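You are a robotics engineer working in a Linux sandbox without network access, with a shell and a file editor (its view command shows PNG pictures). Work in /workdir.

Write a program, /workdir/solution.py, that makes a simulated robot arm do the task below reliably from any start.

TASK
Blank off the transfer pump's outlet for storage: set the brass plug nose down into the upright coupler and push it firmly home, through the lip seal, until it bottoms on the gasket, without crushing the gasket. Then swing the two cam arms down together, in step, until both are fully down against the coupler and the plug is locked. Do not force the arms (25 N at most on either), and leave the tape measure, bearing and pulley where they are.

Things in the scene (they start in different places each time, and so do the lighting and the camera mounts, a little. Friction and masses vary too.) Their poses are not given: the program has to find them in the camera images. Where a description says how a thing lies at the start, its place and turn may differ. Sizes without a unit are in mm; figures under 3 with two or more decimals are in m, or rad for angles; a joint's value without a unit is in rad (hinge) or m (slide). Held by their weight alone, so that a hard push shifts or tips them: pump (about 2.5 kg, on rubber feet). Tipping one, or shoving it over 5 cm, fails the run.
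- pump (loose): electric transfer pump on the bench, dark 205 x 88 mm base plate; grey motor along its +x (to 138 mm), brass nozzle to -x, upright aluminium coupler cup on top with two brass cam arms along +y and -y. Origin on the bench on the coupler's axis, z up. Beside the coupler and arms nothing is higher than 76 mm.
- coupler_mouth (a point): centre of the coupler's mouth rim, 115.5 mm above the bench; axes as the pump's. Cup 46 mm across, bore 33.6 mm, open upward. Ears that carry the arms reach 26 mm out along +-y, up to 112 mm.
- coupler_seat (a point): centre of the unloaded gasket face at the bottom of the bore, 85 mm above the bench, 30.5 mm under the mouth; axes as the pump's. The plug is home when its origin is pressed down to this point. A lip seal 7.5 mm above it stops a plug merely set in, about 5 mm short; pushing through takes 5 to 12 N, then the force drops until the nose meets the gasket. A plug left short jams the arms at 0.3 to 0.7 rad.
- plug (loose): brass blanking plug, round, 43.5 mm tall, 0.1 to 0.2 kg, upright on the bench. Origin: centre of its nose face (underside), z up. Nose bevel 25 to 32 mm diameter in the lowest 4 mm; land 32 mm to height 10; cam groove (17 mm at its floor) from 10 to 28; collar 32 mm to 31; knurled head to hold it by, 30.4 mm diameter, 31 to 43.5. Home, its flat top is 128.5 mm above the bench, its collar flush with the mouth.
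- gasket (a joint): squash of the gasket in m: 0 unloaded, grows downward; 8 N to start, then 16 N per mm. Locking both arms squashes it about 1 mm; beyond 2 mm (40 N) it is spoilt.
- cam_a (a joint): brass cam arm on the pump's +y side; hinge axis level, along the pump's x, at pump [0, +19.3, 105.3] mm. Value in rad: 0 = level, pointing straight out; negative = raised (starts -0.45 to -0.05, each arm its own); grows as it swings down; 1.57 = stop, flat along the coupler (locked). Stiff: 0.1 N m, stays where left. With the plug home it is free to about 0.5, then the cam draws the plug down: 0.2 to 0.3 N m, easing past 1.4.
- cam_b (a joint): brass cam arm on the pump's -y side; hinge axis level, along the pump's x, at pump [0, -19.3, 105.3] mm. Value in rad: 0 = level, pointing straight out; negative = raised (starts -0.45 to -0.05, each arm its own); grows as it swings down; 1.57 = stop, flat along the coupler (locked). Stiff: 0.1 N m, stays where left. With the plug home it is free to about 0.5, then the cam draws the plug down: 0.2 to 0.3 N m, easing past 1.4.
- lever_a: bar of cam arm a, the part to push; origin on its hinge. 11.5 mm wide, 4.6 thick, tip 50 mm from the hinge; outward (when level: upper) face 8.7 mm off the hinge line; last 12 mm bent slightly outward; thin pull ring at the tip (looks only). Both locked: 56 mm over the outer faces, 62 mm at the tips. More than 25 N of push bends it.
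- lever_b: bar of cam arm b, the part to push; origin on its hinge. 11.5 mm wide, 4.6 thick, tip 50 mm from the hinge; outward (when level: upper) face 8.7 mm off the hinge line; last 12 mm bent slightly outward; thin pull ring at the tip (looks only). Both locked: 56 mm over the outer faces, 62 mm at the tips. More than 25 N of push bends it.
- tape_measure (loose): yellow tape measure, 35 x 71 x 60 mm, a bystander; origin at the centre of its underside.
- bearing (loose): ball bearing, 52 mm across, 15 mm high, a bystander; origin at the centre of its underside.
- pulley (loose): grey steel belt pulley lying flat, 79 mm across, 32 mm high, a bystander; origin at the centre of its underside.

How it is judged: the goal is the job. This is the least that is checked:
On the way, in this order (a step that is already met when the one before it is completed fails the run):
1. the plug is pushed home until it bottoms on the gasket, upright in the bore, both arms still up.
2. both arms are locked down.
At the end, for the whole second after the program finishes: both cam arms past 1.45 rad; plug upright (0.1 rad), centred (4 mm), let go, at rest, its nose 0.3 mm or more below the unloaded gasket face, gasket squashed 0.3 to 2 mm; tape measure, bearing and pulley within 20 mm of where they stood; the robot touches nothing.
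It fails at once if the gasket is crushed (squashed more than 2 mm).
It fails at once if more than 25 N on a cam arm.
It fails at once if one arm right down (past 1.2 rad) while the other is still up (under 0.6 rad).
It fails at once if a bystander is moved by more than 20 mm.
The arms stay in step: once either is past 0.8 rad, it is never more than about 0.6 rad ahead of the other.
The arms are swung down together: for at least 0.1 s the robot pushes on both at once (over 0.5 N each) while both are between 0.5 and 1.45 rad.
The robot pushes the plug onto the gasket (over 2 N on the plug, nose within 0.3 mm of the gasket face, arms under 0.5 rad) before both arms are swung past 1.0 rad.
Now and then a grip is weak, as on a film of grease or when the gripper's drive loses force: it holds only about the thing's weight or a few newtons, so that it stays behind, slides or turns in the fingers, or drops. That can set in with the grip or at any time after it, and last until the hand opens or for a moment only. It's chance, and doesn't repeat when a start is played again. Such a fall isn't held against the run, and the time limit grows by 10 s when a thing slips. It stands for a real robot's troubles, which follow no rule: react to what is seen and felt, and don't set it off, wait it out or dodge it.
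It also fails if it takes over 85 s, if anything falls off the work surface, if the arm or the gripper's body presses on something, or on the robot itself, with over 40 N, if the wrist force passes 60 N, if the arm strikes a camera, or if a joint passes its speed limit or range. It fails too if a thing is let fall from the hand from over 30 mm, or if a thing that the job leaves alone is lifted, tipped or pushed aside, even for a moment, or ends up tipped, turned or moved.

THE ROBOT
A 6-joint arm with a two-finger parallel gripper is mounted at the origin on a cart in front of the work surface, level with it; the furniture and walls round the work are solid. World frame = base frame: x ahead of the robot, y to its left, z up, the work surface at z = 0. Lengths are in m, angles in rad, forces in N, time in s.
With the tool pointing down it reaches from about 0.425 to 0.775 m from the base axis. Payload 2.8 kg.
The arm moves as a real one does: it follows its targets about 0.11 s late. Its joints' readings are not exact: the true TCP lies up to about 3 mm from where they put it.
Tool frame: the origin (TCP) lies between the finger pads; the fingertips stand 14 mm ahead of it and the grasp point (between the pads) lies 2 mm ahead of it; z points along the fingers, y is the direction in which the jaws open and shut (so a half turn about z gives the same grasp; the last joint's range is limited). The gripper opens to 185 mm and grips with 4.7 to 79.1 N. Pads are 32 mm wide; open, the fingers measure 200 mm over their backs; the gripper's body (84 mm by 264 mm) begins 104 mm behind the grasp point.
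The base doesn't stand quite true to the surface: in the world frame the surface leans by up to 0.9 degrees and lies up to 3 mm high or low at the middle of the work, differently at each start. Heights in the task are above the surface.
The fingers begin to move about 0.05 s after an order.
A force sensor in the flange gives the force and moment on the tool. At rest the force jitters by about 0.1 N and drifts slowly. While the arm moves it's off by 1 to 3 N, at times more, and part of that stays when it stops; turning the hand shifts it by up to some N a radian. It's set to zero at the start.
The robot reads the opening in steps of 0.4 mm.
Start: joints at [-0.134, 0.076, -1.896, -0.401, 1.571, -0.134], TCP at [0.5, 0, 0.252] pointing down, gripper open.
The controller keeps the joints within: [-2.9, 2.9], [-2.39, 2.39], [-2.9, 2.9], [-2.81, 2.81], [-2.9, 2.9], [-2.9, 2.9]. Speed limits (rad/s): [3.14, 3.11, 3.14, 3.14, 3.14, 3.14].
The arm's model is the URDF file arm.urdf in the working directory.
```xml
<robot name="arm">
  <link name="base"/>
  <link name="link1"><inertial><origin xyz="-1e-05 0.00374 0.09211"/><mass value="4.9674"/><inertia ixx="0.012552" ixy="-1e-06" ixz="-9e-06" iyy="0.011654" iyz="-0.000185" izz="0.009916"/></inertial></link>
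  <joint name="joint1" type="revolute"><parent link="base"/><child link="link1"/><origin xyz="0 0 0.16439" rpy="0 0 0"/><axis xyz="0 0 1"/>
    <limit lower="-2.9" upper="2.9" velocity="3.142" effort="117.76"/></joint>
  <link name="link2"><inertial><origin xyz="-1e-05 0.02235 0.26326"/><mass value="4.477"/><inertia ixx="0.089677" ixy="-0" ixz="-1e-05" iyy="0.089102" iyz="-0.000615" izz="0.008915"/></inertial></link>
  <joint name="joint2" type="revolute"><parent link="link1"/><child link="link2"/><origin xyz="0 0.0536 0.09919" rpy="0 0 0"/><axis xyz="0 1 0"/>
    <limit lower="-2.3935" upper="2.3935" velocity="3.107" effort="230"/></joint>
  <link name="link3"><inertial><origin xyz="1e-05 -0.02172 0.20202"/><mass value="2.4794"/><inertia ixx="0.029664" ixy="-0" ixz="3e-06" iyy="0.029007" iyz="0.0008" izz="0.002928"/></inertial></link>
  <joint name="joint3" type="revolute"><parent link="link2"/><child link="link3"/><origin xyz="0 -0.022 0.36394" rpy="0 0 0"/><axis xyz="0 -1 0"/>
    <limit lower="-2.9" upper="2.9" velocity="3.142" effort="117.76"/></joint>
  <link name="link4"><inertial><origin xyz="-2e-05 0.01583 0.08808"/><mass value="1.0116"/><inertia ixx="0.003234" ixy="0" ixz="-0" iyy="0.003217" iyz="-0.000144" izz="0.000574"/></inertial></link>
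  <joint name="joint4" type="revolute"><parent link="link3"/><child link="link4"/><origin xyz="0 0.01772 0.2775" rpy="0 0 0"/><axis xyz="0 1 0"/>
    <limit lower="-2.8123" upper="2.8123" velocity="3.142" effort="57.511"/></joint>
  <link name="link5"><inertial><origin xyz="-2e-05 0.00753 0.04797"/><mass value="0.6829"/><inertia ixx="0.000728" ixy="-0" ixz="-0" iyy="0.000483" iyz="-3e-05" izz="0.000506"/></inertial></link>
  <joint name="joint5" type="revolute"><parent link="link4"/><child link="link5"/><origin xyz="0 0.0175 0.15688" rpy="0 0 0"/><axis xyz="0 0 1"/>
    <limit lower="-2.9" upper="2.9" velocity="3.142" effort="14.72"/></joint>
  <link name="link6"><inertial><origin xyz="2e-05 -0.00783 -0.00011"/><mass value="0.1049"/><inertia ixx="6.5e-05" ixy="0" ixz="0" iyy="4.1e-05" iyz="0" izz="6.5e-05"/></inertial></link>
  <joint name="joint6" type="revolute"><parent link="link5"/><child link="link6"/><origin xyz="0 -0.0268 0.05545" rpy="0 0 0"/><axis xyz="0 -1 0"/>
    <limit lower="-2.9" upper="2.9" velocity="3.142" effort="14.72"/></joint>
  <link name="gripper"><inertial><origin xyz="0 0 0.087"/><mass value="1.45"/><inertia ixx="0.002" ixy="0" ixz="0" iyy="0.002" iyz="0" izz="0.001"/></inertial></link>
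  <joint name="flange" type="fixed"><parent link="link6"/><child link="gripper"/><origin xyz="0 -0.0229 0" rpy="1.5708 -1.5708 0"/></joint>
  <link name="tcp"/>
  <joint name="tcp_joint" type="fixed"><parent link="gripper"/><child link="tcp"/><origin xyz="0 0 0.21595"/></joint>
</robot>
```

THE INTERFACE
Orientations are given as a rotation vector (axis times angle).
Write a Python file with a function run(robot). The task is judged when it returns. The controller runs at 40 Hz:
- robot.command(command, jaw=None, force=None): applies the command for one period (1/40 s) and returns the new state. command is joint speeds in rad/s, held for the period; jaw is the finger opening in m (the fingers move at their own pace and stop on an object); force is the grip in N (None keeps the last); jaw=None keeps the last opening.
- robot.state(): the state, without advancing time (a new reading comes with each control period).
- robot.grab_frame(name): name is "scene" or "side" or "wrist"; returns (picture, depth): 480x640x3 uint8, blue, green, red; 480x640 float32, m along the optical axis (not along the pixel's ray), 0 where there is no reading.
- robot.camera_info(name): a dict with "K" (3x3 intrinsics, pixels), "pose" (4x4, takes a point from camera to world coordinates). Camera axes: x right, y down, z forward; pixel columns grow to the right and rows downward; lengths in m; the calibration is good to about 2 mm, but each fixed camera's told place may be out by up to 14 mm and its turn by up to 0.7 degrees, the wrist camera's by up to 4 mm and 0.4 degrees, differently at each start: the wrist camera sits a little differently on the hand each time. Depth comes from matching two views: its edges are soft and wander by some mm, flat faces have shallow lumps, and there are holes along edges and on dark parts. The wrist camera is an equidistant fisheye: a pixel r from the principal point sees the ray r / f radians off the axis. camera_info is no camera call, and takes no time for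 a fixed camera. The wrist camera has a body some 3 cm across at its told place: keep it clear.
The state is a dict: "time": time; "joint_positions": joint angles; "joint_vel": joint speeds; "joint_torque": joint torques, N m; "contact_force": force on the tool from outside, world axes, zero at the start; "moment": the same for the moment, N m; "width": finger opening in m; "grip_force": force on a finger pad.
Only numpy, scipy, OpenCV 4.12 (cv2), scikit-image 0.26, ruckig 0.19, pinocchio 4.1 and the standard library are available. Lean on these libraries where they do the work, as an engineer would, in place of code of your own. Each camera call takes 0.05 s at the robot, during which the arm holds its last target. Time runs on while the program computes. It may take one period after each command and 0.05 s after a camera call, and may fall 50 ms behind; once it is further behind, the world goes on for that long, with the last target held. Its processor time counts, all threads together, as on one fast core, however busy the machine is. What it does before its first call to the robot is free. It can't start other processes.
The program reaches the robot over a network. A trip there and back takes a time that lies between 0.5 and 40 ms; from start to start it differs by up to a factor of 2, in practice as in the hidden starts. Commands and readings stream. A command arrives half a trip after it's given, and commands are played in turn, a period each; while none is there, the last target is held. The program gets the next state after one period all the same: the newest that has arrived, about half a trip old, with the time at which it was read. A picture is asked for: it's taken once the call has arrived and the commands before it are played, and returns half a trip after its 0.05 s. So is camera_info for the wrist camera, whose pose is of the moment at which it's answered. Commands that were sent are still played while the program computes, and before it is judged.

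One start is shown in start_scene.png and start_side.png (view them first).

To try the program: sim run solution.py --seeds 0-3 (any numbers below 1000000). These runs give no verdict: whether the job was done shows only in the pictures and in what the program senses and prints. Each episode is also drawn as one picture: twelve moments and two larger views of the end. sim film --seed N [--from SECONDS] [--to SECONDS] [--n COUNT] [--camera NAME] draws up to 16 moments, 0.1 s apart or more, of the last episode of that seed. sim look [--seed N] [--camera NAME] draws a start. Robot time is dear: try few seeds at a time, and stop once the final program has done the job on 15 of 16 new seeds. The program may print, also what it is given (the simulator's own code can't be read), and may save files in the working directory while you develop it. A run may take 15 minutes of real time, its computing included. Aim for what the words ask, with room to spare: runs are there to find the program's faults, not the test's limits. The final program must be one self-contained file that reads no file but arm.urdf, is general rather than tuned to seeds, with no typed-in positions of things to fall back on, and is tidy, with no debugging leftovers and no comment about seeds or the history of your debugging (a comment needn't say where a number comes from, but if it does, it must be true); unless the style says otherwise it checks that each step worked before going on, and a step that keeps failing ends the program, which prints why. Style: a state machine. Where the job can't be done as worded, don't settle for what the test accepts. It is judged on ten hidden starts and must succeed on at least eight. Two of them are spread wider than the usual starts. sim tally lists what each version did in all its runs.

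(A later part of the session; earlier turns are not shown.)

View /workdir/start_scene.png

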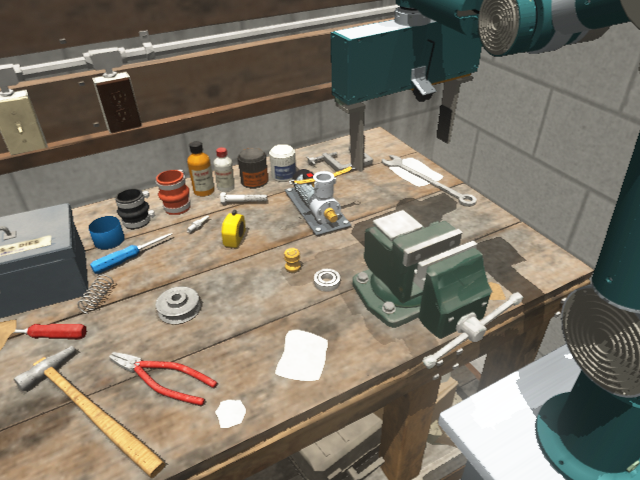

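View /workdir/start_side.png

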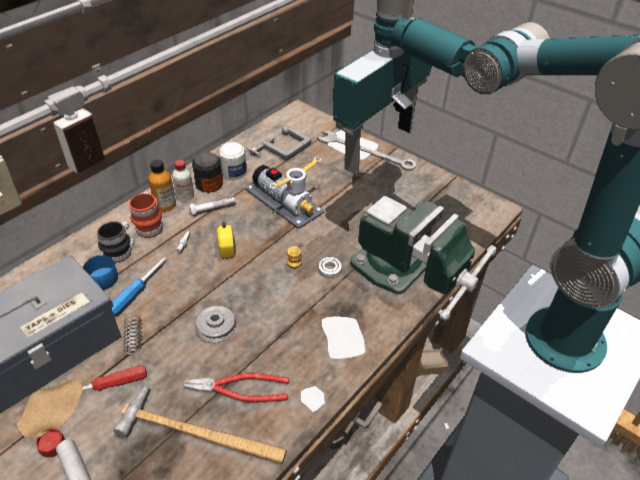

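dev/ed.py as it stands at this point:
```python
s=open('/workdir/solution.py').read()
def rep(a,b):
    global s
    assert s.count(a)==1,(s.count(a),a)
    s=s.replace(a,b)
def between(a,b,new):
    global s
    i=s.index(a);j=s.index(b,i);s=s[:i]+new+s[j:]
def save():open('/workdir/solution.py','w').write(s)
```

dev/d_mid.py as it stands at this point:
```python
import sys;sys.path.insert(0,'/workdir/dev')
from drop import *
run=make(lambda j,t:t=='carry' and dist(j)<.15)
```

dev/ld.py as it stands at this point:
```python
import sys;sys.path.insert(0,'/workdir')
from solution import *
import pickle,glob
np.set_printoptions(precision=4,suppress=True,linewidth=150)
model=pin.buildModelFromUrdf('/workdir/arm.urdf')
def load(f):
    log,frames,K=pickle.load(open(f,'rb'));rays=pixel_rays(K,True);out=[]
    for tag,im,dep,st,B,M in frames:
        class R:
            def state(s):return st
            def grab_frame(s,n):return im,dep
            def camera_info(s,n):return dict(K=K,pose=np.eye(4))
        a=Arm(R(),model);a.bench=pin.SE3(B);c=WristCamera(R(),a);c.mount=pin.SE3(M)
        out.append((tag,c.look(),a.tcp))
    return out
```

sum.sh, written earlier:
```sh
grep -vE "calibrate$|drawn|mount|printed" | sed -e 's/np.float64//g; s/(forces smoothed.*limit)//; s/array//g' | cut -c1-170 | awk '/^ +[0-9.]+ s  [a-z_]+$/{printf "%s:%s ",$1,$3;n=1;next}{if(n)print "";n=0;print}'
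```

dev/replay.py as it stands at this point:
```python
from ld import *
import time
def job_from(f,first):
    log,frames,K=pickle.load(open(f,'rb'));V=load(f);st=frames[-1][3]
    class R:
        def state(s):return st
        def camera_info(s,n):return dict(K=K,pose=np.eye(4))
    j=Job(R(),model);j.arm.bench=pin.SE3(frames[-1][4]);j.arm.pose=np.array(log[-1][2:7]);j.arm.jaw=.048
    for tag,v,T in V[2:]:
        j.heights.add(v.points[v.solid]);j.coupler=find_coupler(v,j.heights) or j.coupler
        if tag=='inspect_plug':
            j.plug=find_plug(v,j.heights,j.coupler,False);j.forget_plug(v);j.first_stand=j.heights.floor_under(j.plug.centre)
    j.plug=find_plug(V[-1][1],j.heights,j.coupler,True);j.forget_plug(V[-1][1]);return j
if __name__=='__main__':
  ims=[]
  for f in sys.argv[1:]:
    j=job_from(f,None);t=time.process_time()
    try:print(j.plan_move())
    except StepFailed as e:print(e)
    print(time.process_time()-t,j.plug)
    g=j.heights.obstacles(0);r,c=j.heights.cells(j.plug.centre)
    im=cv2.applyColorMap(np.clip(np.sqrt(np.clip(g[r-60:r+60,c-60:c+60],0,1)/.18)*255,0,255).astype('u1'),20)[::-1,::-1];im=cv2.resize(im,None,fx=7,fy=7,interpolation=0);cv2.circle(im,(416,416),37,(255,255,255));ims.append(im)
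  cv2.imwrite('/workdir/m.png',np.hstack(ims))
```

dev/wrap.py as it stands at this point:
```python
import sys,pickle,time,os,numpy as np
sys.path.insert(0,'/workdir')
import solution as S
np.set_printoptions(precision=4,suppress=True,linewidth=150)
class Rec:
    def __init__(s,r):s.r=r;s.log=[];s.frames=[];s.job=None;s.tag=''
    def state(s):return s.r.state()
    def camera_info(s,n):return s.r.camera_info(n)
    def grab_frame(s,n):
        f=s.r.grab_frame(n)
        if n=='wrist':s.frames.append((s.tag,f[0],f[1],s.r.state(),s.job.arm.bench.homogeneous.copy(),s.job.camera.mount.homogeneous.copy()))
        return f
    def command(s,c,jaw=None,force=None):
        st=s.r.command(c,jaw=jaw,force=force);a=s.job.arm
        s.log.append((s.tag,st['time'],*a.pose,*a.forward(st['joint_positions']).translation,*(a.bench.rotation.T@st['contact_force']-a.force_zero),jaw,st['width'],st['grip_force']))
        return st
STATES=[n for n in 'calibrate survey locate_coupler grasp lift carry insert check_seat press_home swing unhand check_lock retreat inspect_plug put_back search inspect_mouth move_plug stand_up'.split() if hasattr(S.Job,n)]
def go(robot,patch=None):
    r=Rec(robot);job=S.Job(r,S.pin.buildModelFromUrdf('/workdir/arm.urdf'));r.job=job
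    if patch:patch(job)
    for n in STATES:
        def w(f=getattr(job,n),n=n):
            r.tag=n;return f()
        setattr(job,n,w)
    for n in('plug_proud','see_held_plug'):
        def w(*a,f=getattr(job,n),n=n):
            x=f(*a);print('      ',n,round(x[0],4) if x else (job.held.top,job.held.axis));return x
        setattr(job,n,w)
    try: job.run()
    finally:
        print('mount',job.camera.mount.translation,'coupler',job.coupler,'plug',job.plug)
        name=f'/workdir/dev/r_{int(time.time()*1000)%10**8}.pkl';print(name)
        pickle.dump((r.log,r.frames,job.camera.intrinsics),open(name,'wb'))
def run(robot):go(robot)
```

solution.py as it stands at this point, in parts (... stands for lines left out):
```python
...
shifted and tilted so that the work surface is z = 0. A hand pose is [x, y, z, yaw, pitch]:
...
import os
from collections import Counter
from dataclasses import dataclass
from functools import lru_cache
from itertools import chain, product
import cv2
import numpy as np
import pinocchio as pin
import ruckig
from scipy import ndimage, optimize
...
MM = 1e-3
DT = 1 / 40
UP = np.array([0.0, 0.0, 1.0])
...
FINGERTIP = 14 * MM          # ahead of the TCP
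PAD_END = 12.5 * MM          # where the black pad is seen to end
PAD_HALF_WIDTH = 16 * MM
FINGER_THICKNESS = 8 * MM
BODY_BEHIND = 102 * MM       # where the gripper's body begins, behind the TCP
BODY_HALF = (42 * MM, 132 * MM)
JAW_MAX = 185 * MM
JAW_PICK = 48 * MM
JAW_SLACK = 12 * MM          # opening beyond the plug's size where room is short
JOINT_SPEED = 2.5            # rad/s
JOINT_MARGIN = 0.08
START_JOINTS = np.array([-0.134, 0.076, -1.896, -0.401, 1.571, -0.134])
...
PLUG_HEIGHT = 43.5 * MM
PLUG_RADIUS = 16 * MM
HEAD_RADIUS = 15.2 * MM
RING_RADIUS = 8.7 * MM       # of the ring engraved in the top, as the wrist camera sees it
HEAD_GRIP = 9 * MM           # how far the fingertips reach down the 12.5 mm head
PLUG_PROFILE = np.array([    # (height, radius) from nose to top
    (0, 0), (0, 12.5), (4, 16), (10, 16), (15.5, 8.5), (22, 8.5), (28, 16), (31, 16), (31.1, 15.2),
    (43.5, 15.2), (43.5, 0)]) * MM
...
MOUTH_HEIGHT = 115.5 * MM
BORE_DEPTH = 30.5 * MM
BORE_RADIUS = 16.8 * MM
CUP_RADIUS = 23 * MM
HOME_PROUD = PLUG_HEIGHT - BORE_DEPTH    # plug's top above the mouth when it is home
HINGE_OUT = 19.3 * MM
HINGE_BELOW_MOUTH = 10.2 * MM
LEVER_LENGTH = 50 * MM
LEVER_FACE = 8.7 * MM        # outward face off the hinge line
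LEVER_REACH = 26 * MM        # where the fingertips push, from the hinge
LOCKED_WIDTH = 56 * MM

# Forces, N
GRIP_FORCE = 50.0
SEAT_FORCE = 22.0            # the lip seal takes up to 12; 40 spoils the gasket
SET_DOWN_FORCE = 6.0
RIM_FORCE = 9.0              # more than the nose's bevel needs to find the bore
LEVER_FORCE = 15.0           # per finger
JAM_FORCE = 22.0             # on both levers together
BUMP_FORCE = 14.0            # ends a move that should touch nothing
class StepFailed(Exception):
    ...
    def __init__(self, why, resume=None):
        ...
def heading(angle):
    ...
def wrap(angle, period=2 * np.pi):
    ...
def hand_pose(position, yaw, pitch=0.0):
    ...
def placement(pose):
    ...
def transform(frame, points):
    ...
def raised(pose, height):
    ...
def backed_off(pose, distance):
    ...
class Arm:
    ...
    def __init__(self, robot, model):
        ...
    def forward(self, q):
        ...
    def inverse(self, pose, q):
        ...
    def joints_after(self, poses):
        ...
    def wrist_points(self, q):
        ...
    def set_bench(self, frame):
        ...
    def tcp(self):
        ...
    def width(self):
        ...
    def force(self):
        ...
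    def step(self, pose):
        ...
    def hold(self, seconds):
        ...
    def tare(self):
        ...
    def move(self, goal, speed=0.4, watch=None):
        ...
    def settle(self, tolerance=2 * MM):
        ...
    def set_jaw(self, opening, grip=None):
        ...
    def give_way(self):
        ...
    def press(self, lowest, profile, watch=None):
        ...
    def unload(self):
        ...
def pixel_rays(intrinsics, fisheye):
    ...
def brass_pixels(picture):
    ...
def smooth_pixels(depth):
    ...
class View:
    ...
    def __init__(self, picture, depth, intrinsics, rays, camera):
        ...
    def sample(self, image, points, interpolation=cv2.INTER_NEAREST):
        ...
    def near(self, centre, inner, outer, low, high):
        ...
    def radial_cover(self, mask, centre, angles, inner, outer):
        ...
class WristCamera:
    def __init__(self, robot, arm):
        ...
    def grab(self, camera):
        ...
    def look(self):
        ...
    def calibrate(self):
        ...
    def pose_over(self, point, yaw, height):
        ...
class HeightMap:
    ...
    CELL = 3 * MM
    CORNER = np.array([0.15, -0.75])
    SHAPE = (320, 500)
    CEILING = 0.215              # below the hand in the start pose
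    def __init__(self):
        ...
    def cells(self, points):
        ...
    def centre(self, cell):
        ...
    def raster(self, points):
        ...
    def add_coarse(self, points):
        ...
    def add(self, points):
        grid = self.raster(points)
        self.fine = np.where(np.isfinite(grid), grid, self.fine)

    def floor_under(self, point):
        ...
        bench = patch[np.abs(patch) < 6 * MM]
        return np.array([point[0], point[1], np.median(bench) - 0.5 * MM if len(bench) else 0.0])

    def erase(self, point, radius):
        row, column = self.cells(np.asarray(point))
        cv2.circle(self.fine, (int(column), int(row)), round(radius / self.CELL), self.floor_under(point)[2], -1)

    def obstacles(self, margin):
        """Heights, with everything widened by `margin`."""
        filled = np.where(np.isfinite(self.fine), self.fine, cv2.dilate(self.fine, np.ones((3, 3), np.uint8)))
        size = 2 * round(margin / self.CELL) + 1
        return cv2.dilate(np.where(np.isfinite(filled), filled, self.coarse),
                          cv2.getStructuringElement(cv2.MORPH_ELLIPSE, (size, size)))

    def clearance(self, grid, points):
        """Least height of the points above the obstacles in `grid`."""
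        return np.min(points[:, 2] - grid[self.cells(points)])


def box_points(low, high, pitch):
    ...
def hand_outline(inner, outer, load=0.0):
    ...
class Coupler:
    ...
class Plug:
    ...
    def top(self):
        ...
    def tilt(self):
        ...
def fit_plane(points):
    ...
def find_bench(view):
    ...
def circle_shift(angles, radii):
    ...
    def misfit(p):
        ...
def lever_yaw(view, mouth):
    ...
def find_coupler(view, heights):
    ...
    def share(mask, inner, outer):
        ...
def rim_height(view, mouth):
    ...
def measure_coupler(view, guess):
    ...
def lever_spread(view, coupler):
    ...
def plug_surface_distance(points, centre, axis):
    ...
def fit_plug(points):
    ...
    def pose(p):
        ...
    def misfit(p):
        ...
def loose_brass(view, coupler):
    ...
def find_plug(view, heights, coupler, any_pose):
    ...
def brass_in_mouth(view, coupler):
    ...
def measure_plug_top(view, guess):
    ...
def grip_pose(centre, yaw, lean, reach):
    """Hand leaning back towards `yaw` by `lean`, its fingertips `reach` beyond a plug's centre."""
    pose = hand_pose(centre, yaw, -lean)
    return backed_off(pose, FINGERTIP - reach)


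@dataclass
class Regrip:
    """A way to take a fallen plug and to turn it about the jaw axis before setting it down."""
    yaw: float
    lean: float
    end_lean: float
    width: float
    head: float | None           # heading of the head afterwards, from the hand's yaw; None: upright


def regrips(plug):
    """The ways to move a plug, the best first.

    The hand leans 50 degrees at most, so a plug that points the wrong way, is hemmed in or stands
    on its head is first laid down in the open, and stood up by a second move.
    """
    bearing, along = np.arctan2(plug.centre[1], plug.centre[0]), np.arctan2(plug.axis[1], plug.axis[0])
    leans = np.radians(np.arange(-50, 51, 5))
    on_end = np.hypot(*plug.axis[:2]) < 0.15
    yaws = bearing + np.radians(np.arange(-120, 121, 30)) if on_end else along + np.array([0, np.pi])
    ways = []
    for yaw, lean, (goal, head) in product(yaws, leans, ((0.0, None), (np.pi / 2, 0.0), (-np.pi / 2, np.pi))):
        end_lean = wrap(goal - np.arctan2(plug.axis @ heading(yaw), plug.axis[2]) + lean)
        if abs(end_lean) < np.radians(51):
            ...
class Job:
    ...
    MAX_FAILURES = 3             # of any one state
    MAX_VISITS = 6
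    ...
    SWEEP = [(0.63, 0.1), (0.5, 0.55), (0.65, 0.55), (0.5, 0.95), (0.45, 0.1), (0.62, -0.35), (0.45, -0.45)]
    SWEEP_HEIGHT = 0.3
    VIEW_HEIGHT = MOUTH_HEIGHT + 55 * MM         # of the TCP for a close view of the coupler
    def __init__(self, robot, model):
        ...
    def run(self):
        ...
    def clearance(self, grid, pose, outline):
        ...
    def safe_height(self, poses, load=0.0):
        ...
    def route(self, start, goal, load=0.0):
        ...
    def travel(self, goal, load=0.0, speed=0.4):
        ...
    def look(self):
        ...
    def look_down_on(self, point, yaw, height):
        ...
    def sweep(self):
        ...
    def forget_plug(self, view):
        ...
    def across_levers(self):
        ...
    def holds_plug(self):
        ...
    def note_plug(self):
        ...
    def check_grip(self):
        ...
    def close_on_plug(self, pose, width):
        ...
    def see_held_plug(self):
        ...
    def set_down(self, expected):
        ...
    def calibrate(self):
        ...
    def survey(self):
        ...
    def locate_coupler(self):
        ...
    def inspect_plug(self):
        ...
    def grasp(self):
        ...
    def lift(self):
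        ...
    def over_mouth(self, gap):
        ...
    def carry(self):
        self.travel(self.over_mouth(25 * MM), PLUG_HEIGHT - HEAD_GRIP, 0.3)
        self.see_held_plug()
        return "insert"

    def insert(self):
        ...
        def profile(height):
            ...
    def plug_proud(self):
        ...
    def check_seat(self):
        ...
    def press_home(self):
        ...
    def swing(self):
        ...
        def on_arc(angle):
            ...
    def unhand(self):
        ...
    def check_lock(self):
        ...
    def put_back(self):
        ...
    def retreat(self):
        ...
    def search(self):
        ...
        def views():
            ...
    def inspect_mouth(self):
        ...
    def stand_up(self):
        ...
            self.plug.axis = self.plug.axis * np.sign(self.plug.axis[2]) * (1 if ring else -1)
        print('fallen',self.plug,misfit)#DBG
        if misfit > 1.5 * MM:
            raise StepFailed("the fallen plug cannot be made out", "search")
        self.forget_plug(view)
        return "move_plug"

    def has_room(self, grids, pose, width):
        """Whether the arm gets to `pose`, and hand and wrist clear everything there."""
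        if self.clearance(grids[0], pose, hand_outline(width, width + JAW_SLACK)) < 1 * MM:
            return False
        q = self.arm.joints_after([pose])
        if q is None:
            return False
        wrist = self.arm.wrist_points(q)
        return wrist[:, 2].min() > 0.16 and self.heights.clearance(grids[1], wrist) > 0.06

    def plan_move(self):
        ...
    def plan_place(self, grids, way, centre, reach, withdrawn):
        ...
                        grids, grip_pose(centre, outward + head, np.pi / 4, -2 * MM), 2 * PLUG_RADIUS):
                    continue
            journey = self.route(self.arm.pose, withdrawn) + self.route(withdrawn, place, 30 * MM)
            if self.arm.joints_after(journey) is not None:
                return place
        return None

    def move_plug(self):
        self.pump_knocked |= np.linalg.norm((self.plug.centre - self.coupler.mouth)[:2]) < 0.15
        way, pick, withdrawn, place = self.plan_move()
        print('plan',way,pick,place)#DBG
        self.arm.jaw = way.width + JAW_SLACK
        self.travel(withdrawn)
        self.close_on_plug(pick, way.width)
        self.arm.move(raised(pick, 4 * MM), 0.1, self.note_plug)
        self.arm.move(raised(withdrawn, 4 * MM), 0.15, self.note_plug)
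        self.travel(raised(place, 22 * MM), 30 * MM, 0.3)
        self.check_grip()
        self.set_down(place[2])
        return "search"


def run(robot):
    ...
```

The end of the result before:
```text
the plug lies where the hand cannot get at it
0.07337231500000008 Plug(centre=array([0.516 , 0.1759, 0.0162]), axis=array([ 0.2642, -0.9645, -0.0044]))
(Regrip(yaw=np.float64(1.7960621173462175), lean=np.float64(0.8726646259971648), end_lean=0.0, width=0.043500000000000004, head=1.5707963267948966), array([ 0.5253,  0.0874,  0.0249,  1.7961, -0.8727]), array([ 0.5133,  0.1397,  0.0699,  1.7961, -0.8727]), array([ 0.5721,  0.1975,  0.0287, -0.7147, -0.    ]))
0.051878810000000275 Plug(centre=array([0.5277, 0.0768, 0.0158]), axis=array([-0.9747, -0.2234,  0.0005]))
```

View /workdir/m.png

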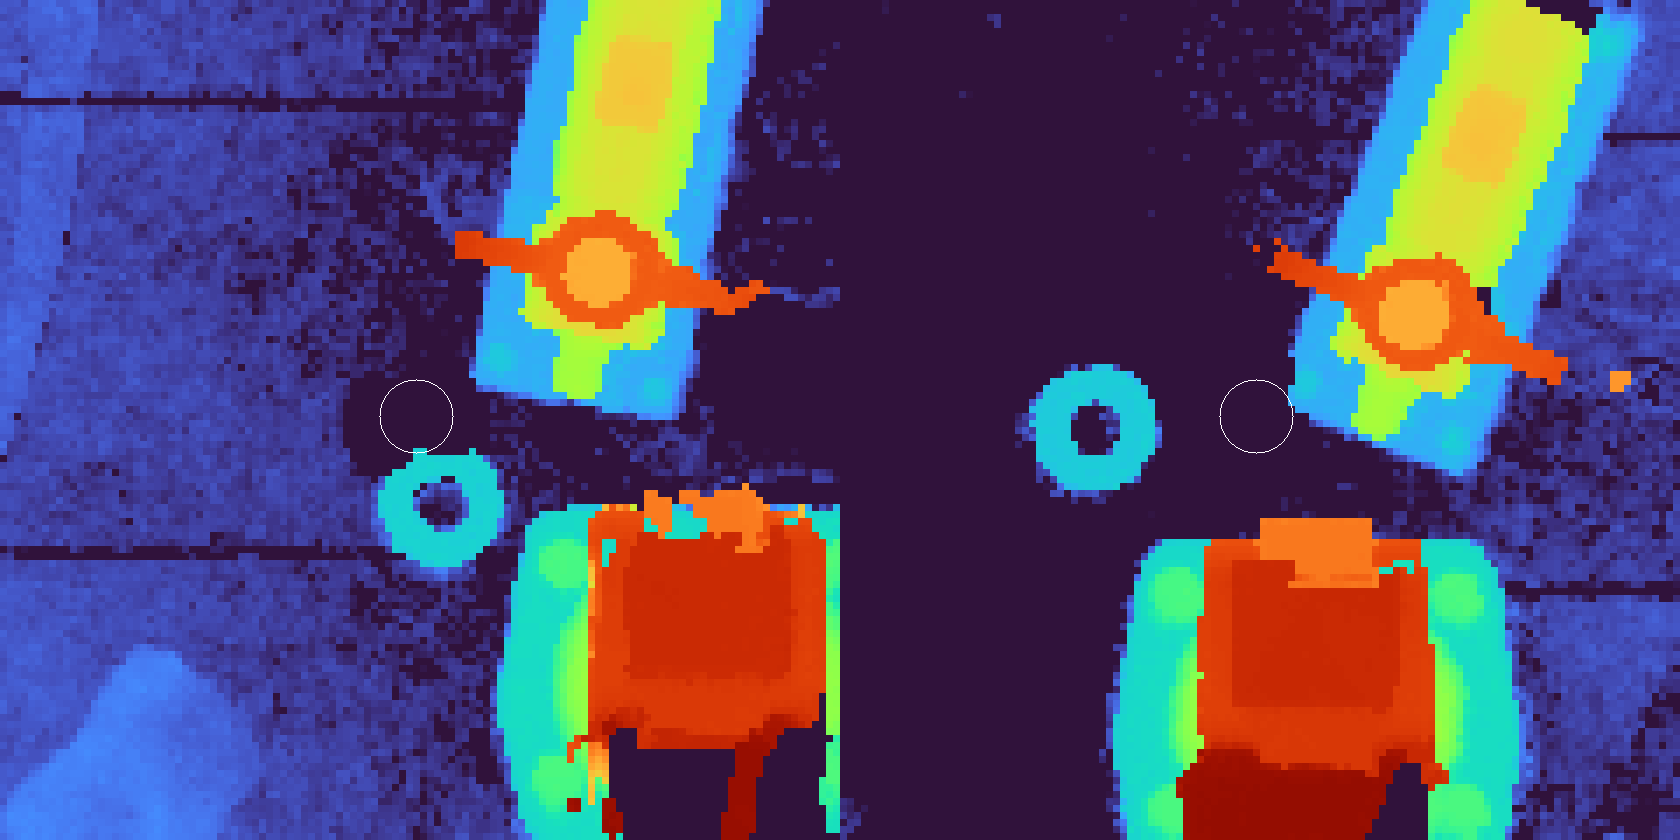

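```bash
cd /workdir/dev; python - <<'E'
from ed import *
rep('''        self.fine = np.where(np.isfinite(grid), grid, self.fine)
''','''        bare = np.isfinite(grid) & (self.fine < 6 * MM)       # elsewhere a view may see under an overhang
        self.fine = np.where(bare, grid, np.maximum(grid, self.fine))
''')
save()
E
cat > o6.py <<'E'
from replay import *
j=job_from('/workdir/dev/r_15676400.pkl',None);g=j.heights.obstacles(.003)
for w in regrips(j.plug):
    if w.width>.04 and abs(w.yaw)<1:
        p=grip_pose(j.plug.centre,w.yaw,w.lean,-.003);o=hand_outline(w.width,w.width+.012);P=transform(placement(p),o);c=P[:,2]-g[j.heights.cells(P)];i=c.argmin()
        print(round(w.lean,2),c[i].round(4),o[i],P[i],j.arm.joints_after([p]))
E
python o6.py; cd ..; python dev/replay.py dev/r_15676400.pkl dev/r_15679572.pkl
```

```text
0.0 0.0046 [0.0096 0.0358 0.014 ] [0.5347 0.1439 0.0192] [ 0.2051  0.6424 -2.0909 -1.164   1.5717 -0.0623]
-0.09 0.0054 [0.0096 0.0358 0.014 ] [0.5344 0.1438 0.02  ] [ 0.2021  0.6761 -2.1861 -1.38    1.5774 -0.0649]
0.09 0.0036 [0.016  0.0358 0.014 ] [0.5411 0.1457 0.0178] [ 0.2078  0.6299 -1.9855 -0.9589  1.5665 -0.0594]
-0.17 0.0022 [-0.042   0.0764 -0.102 ] [0.4764 0.0858 0.1261] [ 0.1989  0.7334 -2.2691 -1.6073  1.5836 -0.0673]
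0.17 -0.0066 [ 0.042   0.0347 -0.102 ] [0.585  0.1588 0.1261] [ 0.2103  0.636  -1.8709 -0.7634  1.5618 -0.0564]
-0.26 -0.0231 [-0.042   0.0764 -0.102 ] [0.4673 0.0833 0.1203] [ 0.1954  0.8149 -2.3373 -1.8441  1.5903 -0.0693]
0.26 -0.0093 [ 0.03    0.0347 -0.102 ] [0.5828 0.1582 0.1234] [ 0.2125  0.6585 -1.7476 -0.5754  1.5575 -0.0532]
-0.35 -0.0304 [-0.042   0.1042 -0.102 ] [0.4662 0.0542 0.1137] [ 0.1916  0.9188 -2.3877 -2.0853  1.5976 -0.0709]
0.35 -0.014 [ 0.03    0.0347 -0.102 ] [0.5916 0.1606 0.1178] [ 0.2146  0.6952 -1.6156 -0.3929  1.5536 -0.0499]
-0.44 -0.038 [-0.042   0.1181 -0.102 ] [0.462  0.0386 0.1063] [ 0.1875  1.0393 -2.417  -2.3221  1.6054 -0.072 ]
0.44 -0.0339 [ 0.016   0.0358 -0.0815] [0.5796 0.1562 0.0987] [ 0.2164  0.7449 -1.4738 -0.2136  1.5501 -0.0466]
-0.52 -0.0462 [-0.042  0.132 -0.102] [0.4584 0.0232 0.0983] [ 0.1831  1.1677 -2.423  -2.5435  1.6137 -0.0725]
0.52 -0.051 [ 0.016   0.0358 -0.0679] [0.5797 0.1563 0.0817] [ 0.218   0.807  -1.3203 -0.0349  1.5469 -0.0432]
-0.61 -0.0553 [-0.042   0.1181 -0.102 ] [0.4482 0.0348 0.0896] None
0.61 -0.0617 [ 0.016   0.0358 -0.0611] [0.5813 0.1567 0.071 ] [ 0.2195  0.8818 -1.1514  0.1464  1.5441 -0.0397]
-0.7 -0.0643 [-0.042   0.0903 -0.102 ] [0.435  0.0601 0.0804] None
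0.7 -0.0722 [ 0.016   0.0358 -0.0542] [0.5814 0.1567 0.0605] [ 0.2208  0.9716 -0.9599  0.3354  1.5416 -0.0362]
-0.79 -0.0741 [-0.042   0.1181 -0.102 ] [0.4374 0.0319 0.0707] None
0.79 -0.0822 [ 0.016   0.0358 -0.0474] [0.5803 0.1564 0.0504] [ 0.222   1.0828 -0.7291  0.5423  1.5394 -0.0327]
-0.87 -0.0844 [-0.042   0.0764 -0.102 ] [0.4222 0.071  0.0605] None
0.87 -0.0873 [ 0.016   0.0358 -0.0474] [0.5829 0.1571 0.0454] [ 0.223   1.2419 -0.3965  0.803   1.5374 -0.0292]
the plug lies where the hand cannot get at it
0.06742532599999995 Plug(centre=array([0.516 , 0.1759, 0.0162]), axis=array([ 0.2642, -0.9645, -0.0044]))
the plug lies where the hand cannot get at it
0.05543319499999999 Plug(centre=array([0.5277, 0.0768, 0.0158]), axis=array([-0.9747, -0.2234,  0.0005]))
```

```bash
cd /workdir/dev; sed -i "s/    for tag,v,T in V\[2:\]:/    for tag,v,T in [x for x in V[2:] if x[0] not in ('lift','carry')]:/" replay.py; cat > o6.py <<'E'
from replay import *
for f in ('15676400','15679572'):
  j=job_from(f'/workdir/dev/r_{f}.pkl',None);g=j.heights.obstacles(.009),j.heights.obstacles(.06);print(j.first_stand)
  c=j.first_stand+UP*.016;b=np.arctan2(c[1],c[0])
  for h in range(-120,121,30):
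    p=grip_pose(c,b+np.radians(h),np.pi/4,-.002);o=hand_outline(.032,.044);P=transform(placement(p),o);cl=P[:,2]-g[0][j.heights.cells(P)];i=cl.argmin();q=j.arm.joints_after([p])
    print(h,cl[i].round(4),o[i],q,None if q is None else (j.arm.wrist_points(q)[:,2].min().round(3),j.heights.clearance(g[1],j.arm.wrist_points(q)).round(3)))
E
python o6.py; cd ..; python dev/replay.py dev/r_15676400.pkl dev/r_15679572.pkl
```

```text
[0.516  0.4672 0.0002]
-120 0.0049 [ 0.016 -0.023  0.014] [ 0.3463  1.0333 -1.7628 -1.3599  2.348   1.7594] (np.float64(0.187), np.float64(0.158))
-90 0.0048 [ 0.016 -0.03   0.014] [ 0.3646  0.9904 -1.256  -0.3289  2.2908  1.0672] (np.float64(0.196), np.float64(0.193))
-60 0.0047 [ 0.016 -0.03   0.014] None None
-30 0.0042 [ 0.016 -0.03   0.014] None None
0 0.0046 [ 0.016 -0.023  0.014] None None
30 0.0047 [ 0.016 -0.03   0.014] None None
60 0.0048 [0.016 0.023 0.014] [ 0.8672  1.3258 -0.3317  0.4587  0.9753 -0.744 ] (np.float64(0.196), np.float64(0.179))
90 0.0042 [0.016 0.03  0.014] [ 0.9222  1.0349 -1.3079 -0.5906  0.8023 -1.3102] (np.float64(0.196), np.float64(0.176))
120 0.0046 [0.016 0.023 0.014] [ 0.9096  1.1491 -1.6841 -1.5945  0.844  -2.0473] (np.float64(0.147), np.float64(0.144))
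[ 0.5721  0.1975 -0.0016]
-120 -0.0666 [ 0.042   0.0903 -0.1143] [-0.1276  0.9599 -2.1116 -1.5662  2.3689  1.6619] (np.float64(0.195), np.float64(0.028))
-90 -0.055 [ 0.042   0.0208 -0.1143] [-0.0954  0.8233 -1.6579 -0.5138  2.2832  0.9905] (np.float64(0.195), np.float64(0.063))
-60 -0.0624 [ 0.042   0.0903 -0.102 ] [-0.004   0.99   -1.0433  0.1878  2.0618  0.5368] (np.float64(0.195), np.float64(0.122))
-30 -0.0044 [-0.042  0.132 -0.102] [ 0.1159  1.2792 -0.3266  0.724   1.7963  0.2107] (np.float64(0.195), np.float64(0.194))
0 0.0052 [0.016 0.016 0.014] None None
30 0.005 [ 0.016 -0.023  0.014] [ 0.3711  1.2298 -0.4545  0.6     1.2442 -0.3654] (np.float64(0.195), np.float64(0.128))
60 0.005 [ 0.016 -0.016  0.014] [ 0.4768  0.9733 -1.1416 -0.0028  0.992  -0.738 ] (np.float64(0.195), np.float64(0.161))
90 0.0053 [ 0.016 -0.03   0.014] [ 0.5416  0.8841 -1.7229 -0.8436  0.8176 -1.2822] (np.float64(0.195), np.float64(0.193))
120 0.0052 [ 0.016 -0.03   0.014] [ 0.5313  1.1102 -2.0322 -1.8873  0.8468 -2.0107] (np.float64(0.15), np.float64(0.15))
(Regrip(yaw=np.float64(0.2673468719422329), lean=np.float64(0.0), end_lean=0.0, width=0.043500000000000004, head=-1.5707963267948966), array([ 0.516 ,  0.1759,  0.0332,  0.2673, -0.    ]), array([ 0.516 ,  0.1759,  0.1032,  0.2673, -0.    ]), array([ 0.516 ,  0.4672,  0.0332,  0.7358, -0.    ]))
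0.06202125199999986 Plug(centre=array([0.516 , 0.1759, 0.0162]), axis=array([ 0.2642, -0.9645, -0.0044]))
(Regrip(yaw=np.float64(1.7960621173462175), lean=np.float64(0.8726646259971648), end_lean=0.0, width=0.043500000000000004, head=1.5707963267948966), array([ 0.5253,  0.0874,  0.0249,  1.7961, -0.8727]), array([ 0.5133,  0.1397,  0.0699,  1.7961, -0.8727]), array([ 0.5721,  0.1975,  0.0286, -0.7147, -0.    ]))
0.0518320400000003 Plug(centre=array([0.5277, 0.0768, 0.0158]), axis=array([-0.9747, -0.2234,  0.0005]))
```

```bash
cd /workdir; sim run dev/d_mid.py --seeds 13,15,16 | sh dev/sum.sh
```

```text
seed 13: ran (16.39 s, 0.69 s of it while the program computed)
  peaks : {'wrist_N': 4.03, 'joint_speed': 0.61}
0.1:survey 0.6:locate_coupler 2.2:inspect_plug 4.5:grasp 6.7:lift 
           see_held_plug (([-0.0003,  0.0001,  0.0056]), ([-0.0027,  0.0097, -0.9999]))
7.4:carry 
    ** FORCED at 9.275 [0.5534 0.2402 0.1959 1.3707 0.    ]
             failed: the plug is not in the fingers
10.5:retreat 11.8:search 12.4:stand_up 
    fallen Plug(centre=([0.552 , 0.1757, 0.0163]), axis=([-0.19  , -0.9817, -0.0118])) 0.0005556167041028117
14.8:move_plug 
    Giving up in 'move_plug': the plug lies where the hand cannot get at it.
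    /workdir/dev/r_15866669.pkl
seed 15: ran (15.59 s, 0.66 s of it while the program computed)
  peaks : {'wrist_N': 3.46, 'joint_speed': 0.68}
0.1:survey 0.6:locate_coupler 2.4:inspect_plug 4.2:grasp 6.3:lift 
           see_held_plug (([0.0001, 0.    , 0.0049]), ([-0.0003, -0.0082, -1.    ]))
7.1:carry 
    ** FORCED at 8.3083 [0.572  0.1574 0.195  1.2023 0.    ]
             failed: the plug is not in the fingers
9.5:retreat 10.8:search 11.4:stand_up 
    fallen Plug(centre=([0.5291, 0.0766, 0.0159]), axis=([-0.9621, -0.2725, -0.0004])) 0.0004657994295471371
14.0:move_plug 
    Giving up in 'move_plug': the plug lies where the hand cannot get at it.
    /workdir/dev/r_15869690.pkl
seed 16: ran (21.46 s, 1.0 s of it while the program computed)
  peaks : {'wrist_N': 3.57, 'joint_speed': 0.71}
0.1:survey 0.7:locate_coupler 2.3:inspect_plug 4.3:grasp 6.5:lift 
             failed: the plug is not in the fingers
7.2:retreat 8.5:search 9.3:inspect_plug 10.1:grasp 12.3:lift 
           see_held_plug (([ 0.0001, -0.    ,  0.0049]), ([-0.004 ,  0.0025, -1.    ]))
13.0:carry 
    ** FORCED at 14.5 [0.6296 0.0852 0.1868 1.4429 0.    ]
             failed: the plug is not in the fingers
15.4:retreat 16.7:search 17.3:stand_up 
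    fallen Plug(centre=([0.6133, 0.0066, 0.0159]), axis=([-0.191 , -0.9816,  0.0026])) 0.0004226297010928598
19.8:move_plug 
    Giving up in 'move_plug': the plug lies where the hand cannot get at it.
    /workdir/dev/r_15883342.pkl
3 run
```

```bash
cd /workdir; python dev/replay.py dev/r_15866669.pkl dev/r_15869690.pkl dev/r_15883342.pkl; python -c "
import cv2;a=cv2.imread('m.png');cv2.imwrite('m.png',cv2.resize(a,None,fx=.7,fy=.7))"
python - <<'E'
s=open('/workdir/dev/wrap.py').read()
s=s.replace("        pickle.dump((r.log","        pickle.dump((job.heights.fine,job.heights.coarse,job.plug,job.coupler,job.first_stand),open(name+'.map','wb'))\n        pickle.dump((r.log")
open('/workdir/dev/wrap.py','w').write(s)
E
cat > dev/o7.py <<'E'
from ld import *
d=pickle.load(open(sorted(glob.glob('/workdir/dev/p0*pkl'))[0],'rb'));H=HeightMap()
for n in('scene','side'):
    (im,dep),ci=d[n];H.add_coarse(transform(pin.SE3(ci['pose']),(pixel_rays(ci['K'],False)*dep[...,None])[smooth_pixels(dep)]))
cv2.imwrite('/workdir/m2.png',cv2.resize(cv2.applyColorMap(np.clip(np.sqrt(np.clip(H.coarse,0,1)/.22)*255,0,255).astype('u1'),20)[::-1,::-1],None,fx=3,fy=3,interpolation=0))
E
python dev/o7.py
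```

View /workdir/m.png

View /workdir/m2.png

```text
(Regrip(yaw=np.float64(-1.7502430936208562), lean=np.float64(-0.7853981633974483), end_lean=np.float64(-0.79309588098356), width=0.032, head=0.0), array([ 0.5542,  0.1858,  0.0262, -1.7502,  0.7854]), array([ 0.563 ,  0.2345,  0.0757, -1.7502,  0.7854]), array([ 0.509 ,  0.475 ,  0.0266, -0.8349,  0.7931]))
0.05457057300000012 Plug(centre=array([0.5524, 0.1756, 0.0159]), axis=array([-0.1785, -0.9839, -0.0077]))
the plug lies where the hand cannot get at it
0.04494267299999999 Plug(centre=array([0.5294, 0.0769, 0.0158]), axis=array([-0.9616, -0.2744, -0.0007]))
the plug lies where the hand cannot get at it
0.04617484299999974 Plug(centre=array([0.6132, 0.0067, 0.0154]), axis=array([-0.1906, -0.9817,  0.0035]))
```

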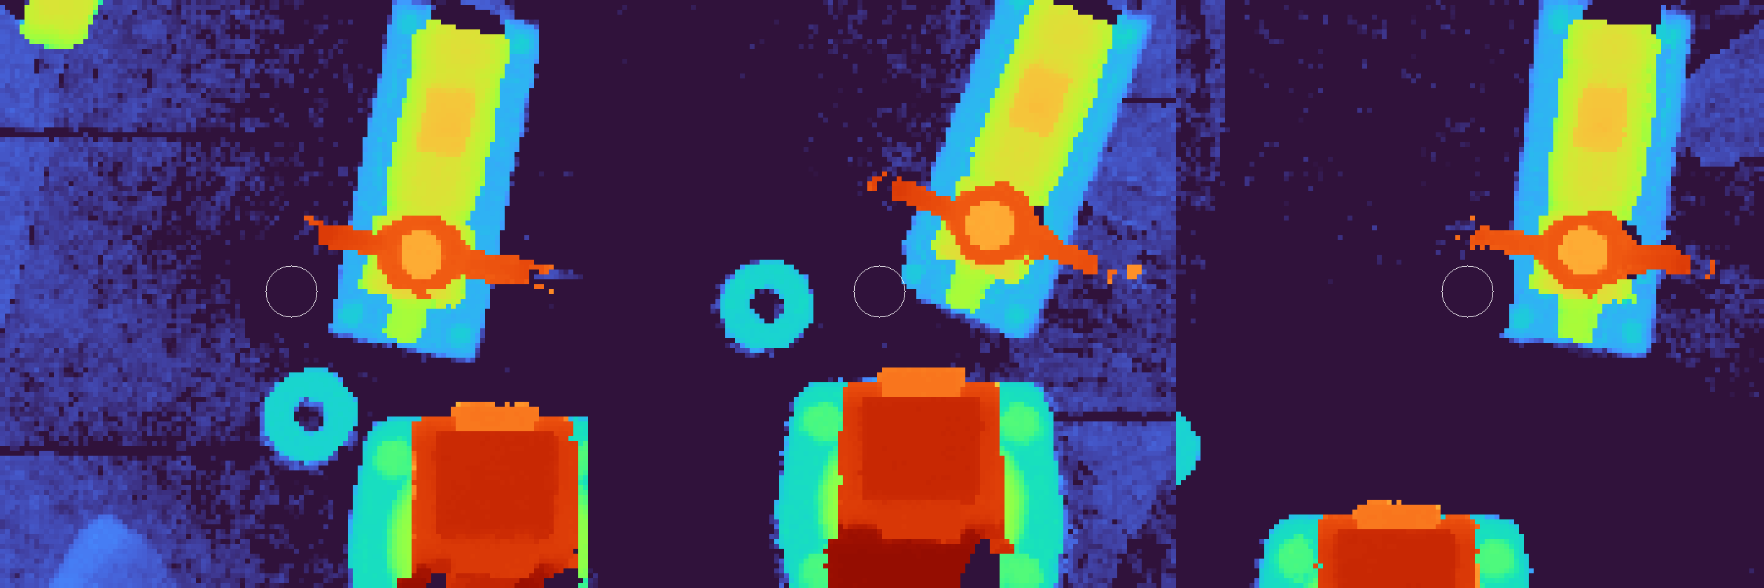

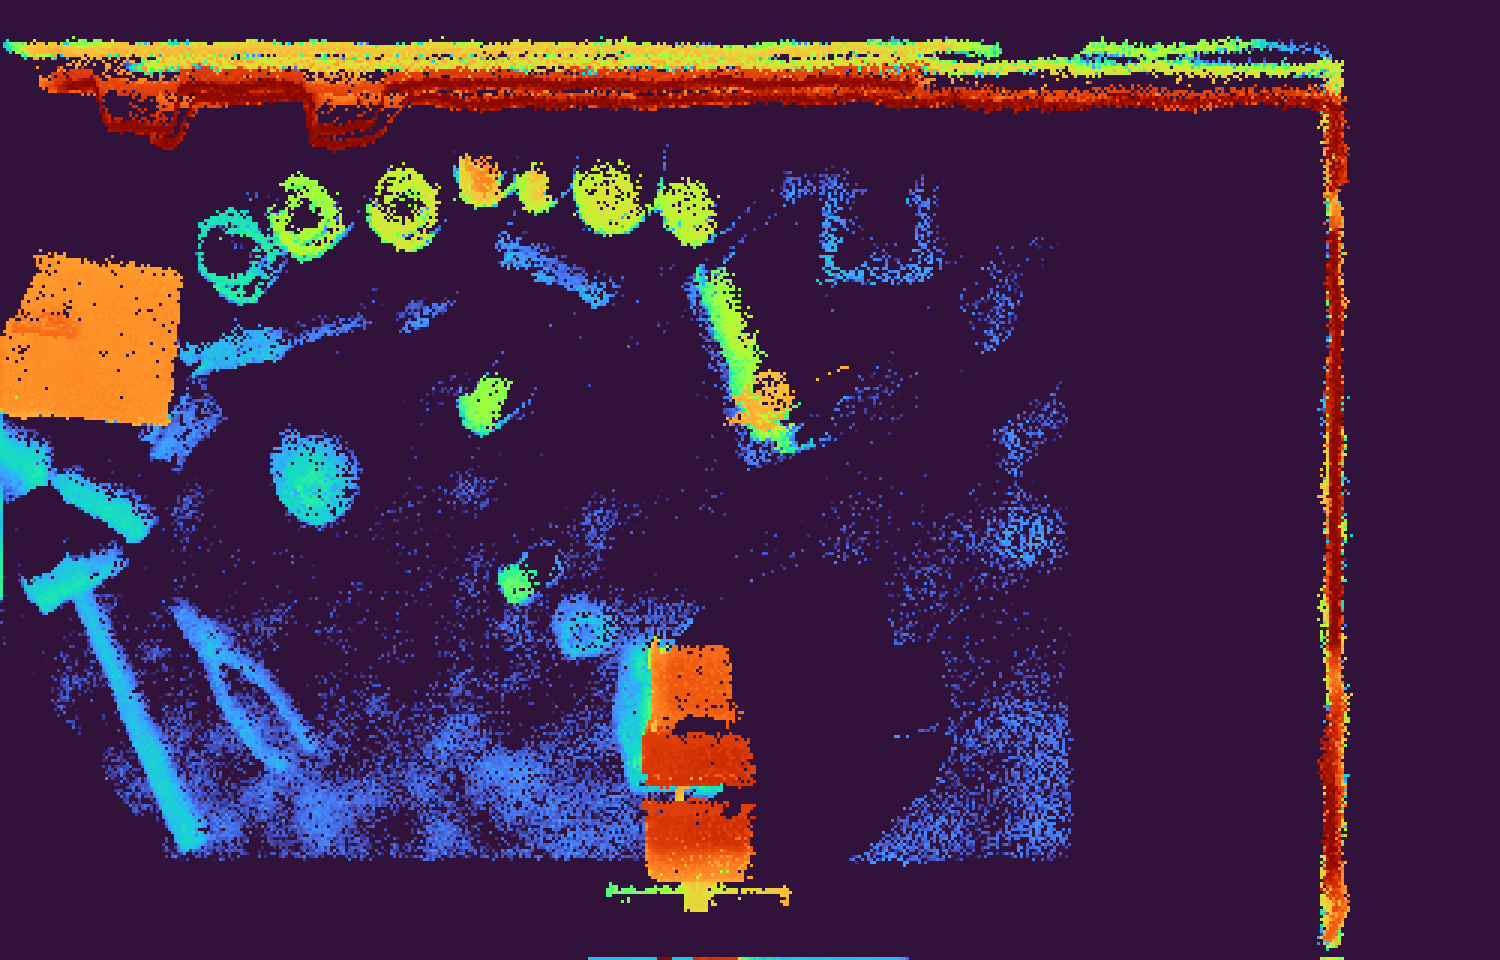

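```bash
cd /workdir/dev; python - <<'E'
from ed import *
rep('''    def obstacles(self, margin):
        """Heights, with everything widened by `margin`."""
        filled = np.where(np.isfinite(self.fine), self.fine, cv2.dilate(self.fine, np.ones((3, 3), np.uint8)))
        size = 2 * round(margin / self.CELL) + 1
        return cv2.dilate(np.where(np.isfinite(filled), filled, self.coarse),
                          cv2.getStructuringElement(cv2.MORPH_ELLIPSE, (size, size)))
''','''    def obstacles(self, margin, cut=None):
        """Heights, with everything widened by `margin`; `cut` = (points, heights) caps some first."""
        filled = np.where(np.isfinite(self.fine), self.fine, cv2.dilate(self.fine, np.ones((3, 3), np.uint8)))
        grid = np.where(np.isfinite(filled), filled, self.coarse)
        if cut:
            np.minimum.at(grid, self.cells(cut[0]), cut[1])
        size = 2 * round(margin / self.CELL) + 1
        return cv2.dilate(grid, cv2.getStructuringElement(cv2.MORPH_ELLIPSE, (size, size)))

    def open_spots(self, near, count):
        """Places on bare bench in easy reach, well away from tall things, the nearest first."""
        bare = (np.abs(self.fine) < 5 * MM).astype(np.uint8)
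        bare = cv2.erode(cv2.morphologyEx(bare, cv2.MORPH_CLOSE, np.ones((3, 3), np.uint8)), np.ones((21, 21), np.uint8))
        free = (bare > 0) & (self.obstacles(45 * MM) < 6 * MM) & (self.obstacles(100 * MM) < 70 * MM)
        spots = self.centre(np.argwhere(free[::10, ::10]) * 10)
        spots = spots[np.abs(np.linalg.norm(spots, axis=1) - 0.56) < 0.09]
        return [self.floor_under(spot) for spot in spots[np.argsort(np.linalg.norm(spots - near[:2], axis=1))[:count]]]
''')
between("    def has_room(","    def move_plug(",'''    def free_space(self, margin):
        """Obstacle heights for the hand, for its parts that pass under the raised levers, and for the wrist."""
        along, out = np.meshgrid(np.arange(-18, 19) * MM, np.r_[-105:-33, 34:106] * MM)
        under_levers = (self.coupler.mouth + along[..., None] * heading(self.coupler.yaw)
                        + out[..., None] * heading(self.coupler.yaw + np.pi / 2))
        below = np.where(np.abs(out) < BASE_HALF_WIDTH, 12 * MM, 3 * MM).astype(np.float32)
        overhang = self.heights.obstacles(0)[self.heights.cells(under_levers)] > UNDER_LEVERS
        return (self.heights.obstacles(margin), self.heights.obstacles(margin, (under_levers[overhang], below[overhang])),
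                self.heights.obstacles(60 * MM))

    def has_room(self, space, pose, width, load=0.0):
        """Whether the arm gets to `pose`, and hand and wrist clear everything there."""
        points = transform(placement(pose), hand_outline(width, width + JAW_SLACK, load))
        cells = self.heights.cells(points)
        if np.min(points[:, 2] - np.where(points[:, 2] < UNDER_LEVERS, space[1][cells], space[0][cells])) < 1 * MM:
            return False
        q = self.arm.joints_after([pose])
        if q is None:
            return False
        wrist = self.arm.wrist_points(q)
        return wrist[:, 2].min() > 0.16 and self.heights.clearance(space[2], wrist) > 0.06

    def plan_move(self):
        """The first regrip that has room, with its pick, withdrawn and place poses."""
        plug, floor = self.plug, self.heights.floor_under(self.plug.centre)
        spots = self.heights.open_spots(floor, 12) + [self.first_stand]
        roomy, tight = self.free_space(9 * MM), self.free_space(3 * MM)
        for space, shallower in ((roomy, 0.0), (tight, 0.0), (tight, 5 * MM), (tight, 11 * MM)):
            for way in regrips(plug):
                reach = way.reach(plug.centre[2] - floor[2], shallower)
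                if reach is None:
                    continue
                pick = grip_pose(plug.centre, way.yaw, way.lean, reach)
                withdrawn = backed_off(pick, 70 * MM)
                if not (all(self.has_room(space, pose, way.width) for pose in np.linspace(pick, withdrawn, 4))
                        and self.clearance(space[0], withdrawn, hand_outline(0.0, way.width + JAW_SLACK, 25 * MM)) > 0):
                    continue
                for spot in spots:
                    place = self.plan_place(roomy, way, spot + UP * way.end_height, reach, withdrawn)
                    if place is not None:
                        return way, pick, withdrawn, place
        raise StepFailed("the plug lies where the hand cannot get at it")

    def plan_place(self, space, way, centre, reach, withdrawn):
        """Pose for setting the plug down at `centre` such that it can be taken up again, or None."""
        outward = np.arctan2(centre[1], centre[0])
        for yaw in sorted(outward + np.radians(np.arange(-135, 136, 15)), key=lambda yaw: abs(yaw - way.yaw)):
            place = grip_pose(centre, yaw, way.end_lean, reach)
            if not self.has_room(space, place, way.width):
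                continue
            if way.head is not None:
                head = wrap(yaw + way.head - outward)
                if abs(head) > np.pi / 2 or not self.has_room(
                        space, grip_pose(centre, outward + head, np.pi / 4, -2 * MM), 2 * PLUG_RADIUS):
                    continue
            journey = self.route(self.arm.pose, withdrawn) + self.route(withdrawn, place, 30 * MM)
            if self.arm.joints_after(journey) is not None:
                return place
        return None

''')
rep('''None: upright

''','''None: upright

    @property
    def end_height(self):
        return PLUG_HEIGHT / 2 if self.head is None else PLUG_RADIUS

    def reach(self, height, shallower):
        """How far the fingertips go past the centre of a plug at `height`; None if too little to hold."""
        if height > MOUTH_HEIGHT and self.head is None and abs(self.end_lean) < 0.3:
            return HEAD_GRIP - PLUG_HEIGHT / 2   # on the coupler: by the head, clear of the rim
        off_the_bench = min((room - 5 * MM - PAD_HALF_WIDTH * abs(np.sin(lean))) / np.cos(lean)
                            for room, lean in ((height, self.lean), (self.end_height, self.end_lean)))
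        reach = min(8 * MM, off_the_bench) - shallower
        least = -3.5 * MM if self.width == PLUG_HEIGHT else 2 * MM - 6 * MM * abs(np.sin(self.lean))
        return reach if reach >= least else None

''')
rep("LOCKED_WIDTH =","UNDER_LEVERS = 88 * MM       # up to this height there is room below the raised levers\nBASE_HALF_WIDTH = 44 * MM\nLOCKED_WIDTH =")
rep("PLUG_HEIGHT - HEAD_GRIP, 0.3)","PLUG_HEIGHT - HEAD_GRIP, 0.2)")
save()
E
cd ..; python dev/replay.py dev/r_15866669.pkl dev/r_15869690.pkl dev/r_15883342.pkl dev/r_15676400.pkl dev/r_15679572.pkl | sed 's/np.float64//g'
```

```text
(Regrip(yaw=(-1.7502430936208562), lean=(-0.3490658503988659), end_lean=(-0.35676356798497766), width=0.032, head=0.0), array([ 0.5529,  0.1784,  0.0236, -1.7502,  0.3491]), array([ 0.5571,  0.202 ,  0.0894, -1.7502,  0.3491]), array([0.5413, 0.2686, 0.0235, 1.512 , 0.3568]))
0.101030607 Plug(centre=array([0.5524, 0.1756, 0.0159]), axis=array([-0.1785, -0.9839, -0.0077]))
the plug lies where the hand cannot get at it
0.09907482399999967 Plug(centre=array([0.5294, 0.0769, 0.0158]), axis=array([-0.9616, -0.2744, -0.0007]))
(Regrip(yaw=(-1.7625533631064136), lean=(-0.6108652381980153), end_lean=(-0.6074079506071386), width=0.032, head=0.0), array([ 0.6145,  0.0133,  0.025 , -1.7626,  0.6109]), array([ 0.6222,  0.0527,  0.0823, -1.7626,  0.6109]), array([0.6313, 0.1448, 0.0243, 1.5445, 0.6074]))
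0.11477083299999968 Plug(centre=array([0.6132, 0.0067, 0.0154]), axis=array([-0.1906, -0.9817,  0.0035]))
(Regrip(yaw=(0.2673468719422329), lean=(0.0), end_lean=0.0, width=0.043500000000000004, head=-1.5707963267948966), array([ 0.516 ,  0.1759,  0.0332,  0.2673, -0.    ]), array([ 0.516 ,  0.1759,  0.1032,  0.2673, -0.    ]), array([ 0.5115,  0.2415,  0.0331,  2.0119, -0.    ]))
0.11711837500000044 Plug(centre=array([0.516 , 0.1759, 0.0162]), axis=array([ 0.2642, -0.9645, -0.0044]))
(Regrip(yaw=(1.7960621173462175), lean=(0.8726646259971648), end_lean=0.0, width=0.043500000000000004, head=1.5707963267948966), array([ 0.5253,  0.0874,  0.0249,  1.7961, -0.8727]), array([ 0.5133,  0.1397,  0.0699,  1.7961, -0.8727]), array([ 0.5715,  0.2115,  0.0283, -0.4309, -0.    ]))
0.11401941000000004 Plug(centre=array([0.5277, 0.0768, 0.0158]), axis=array([-0.9747, -0.2234,  0.0005]))
```

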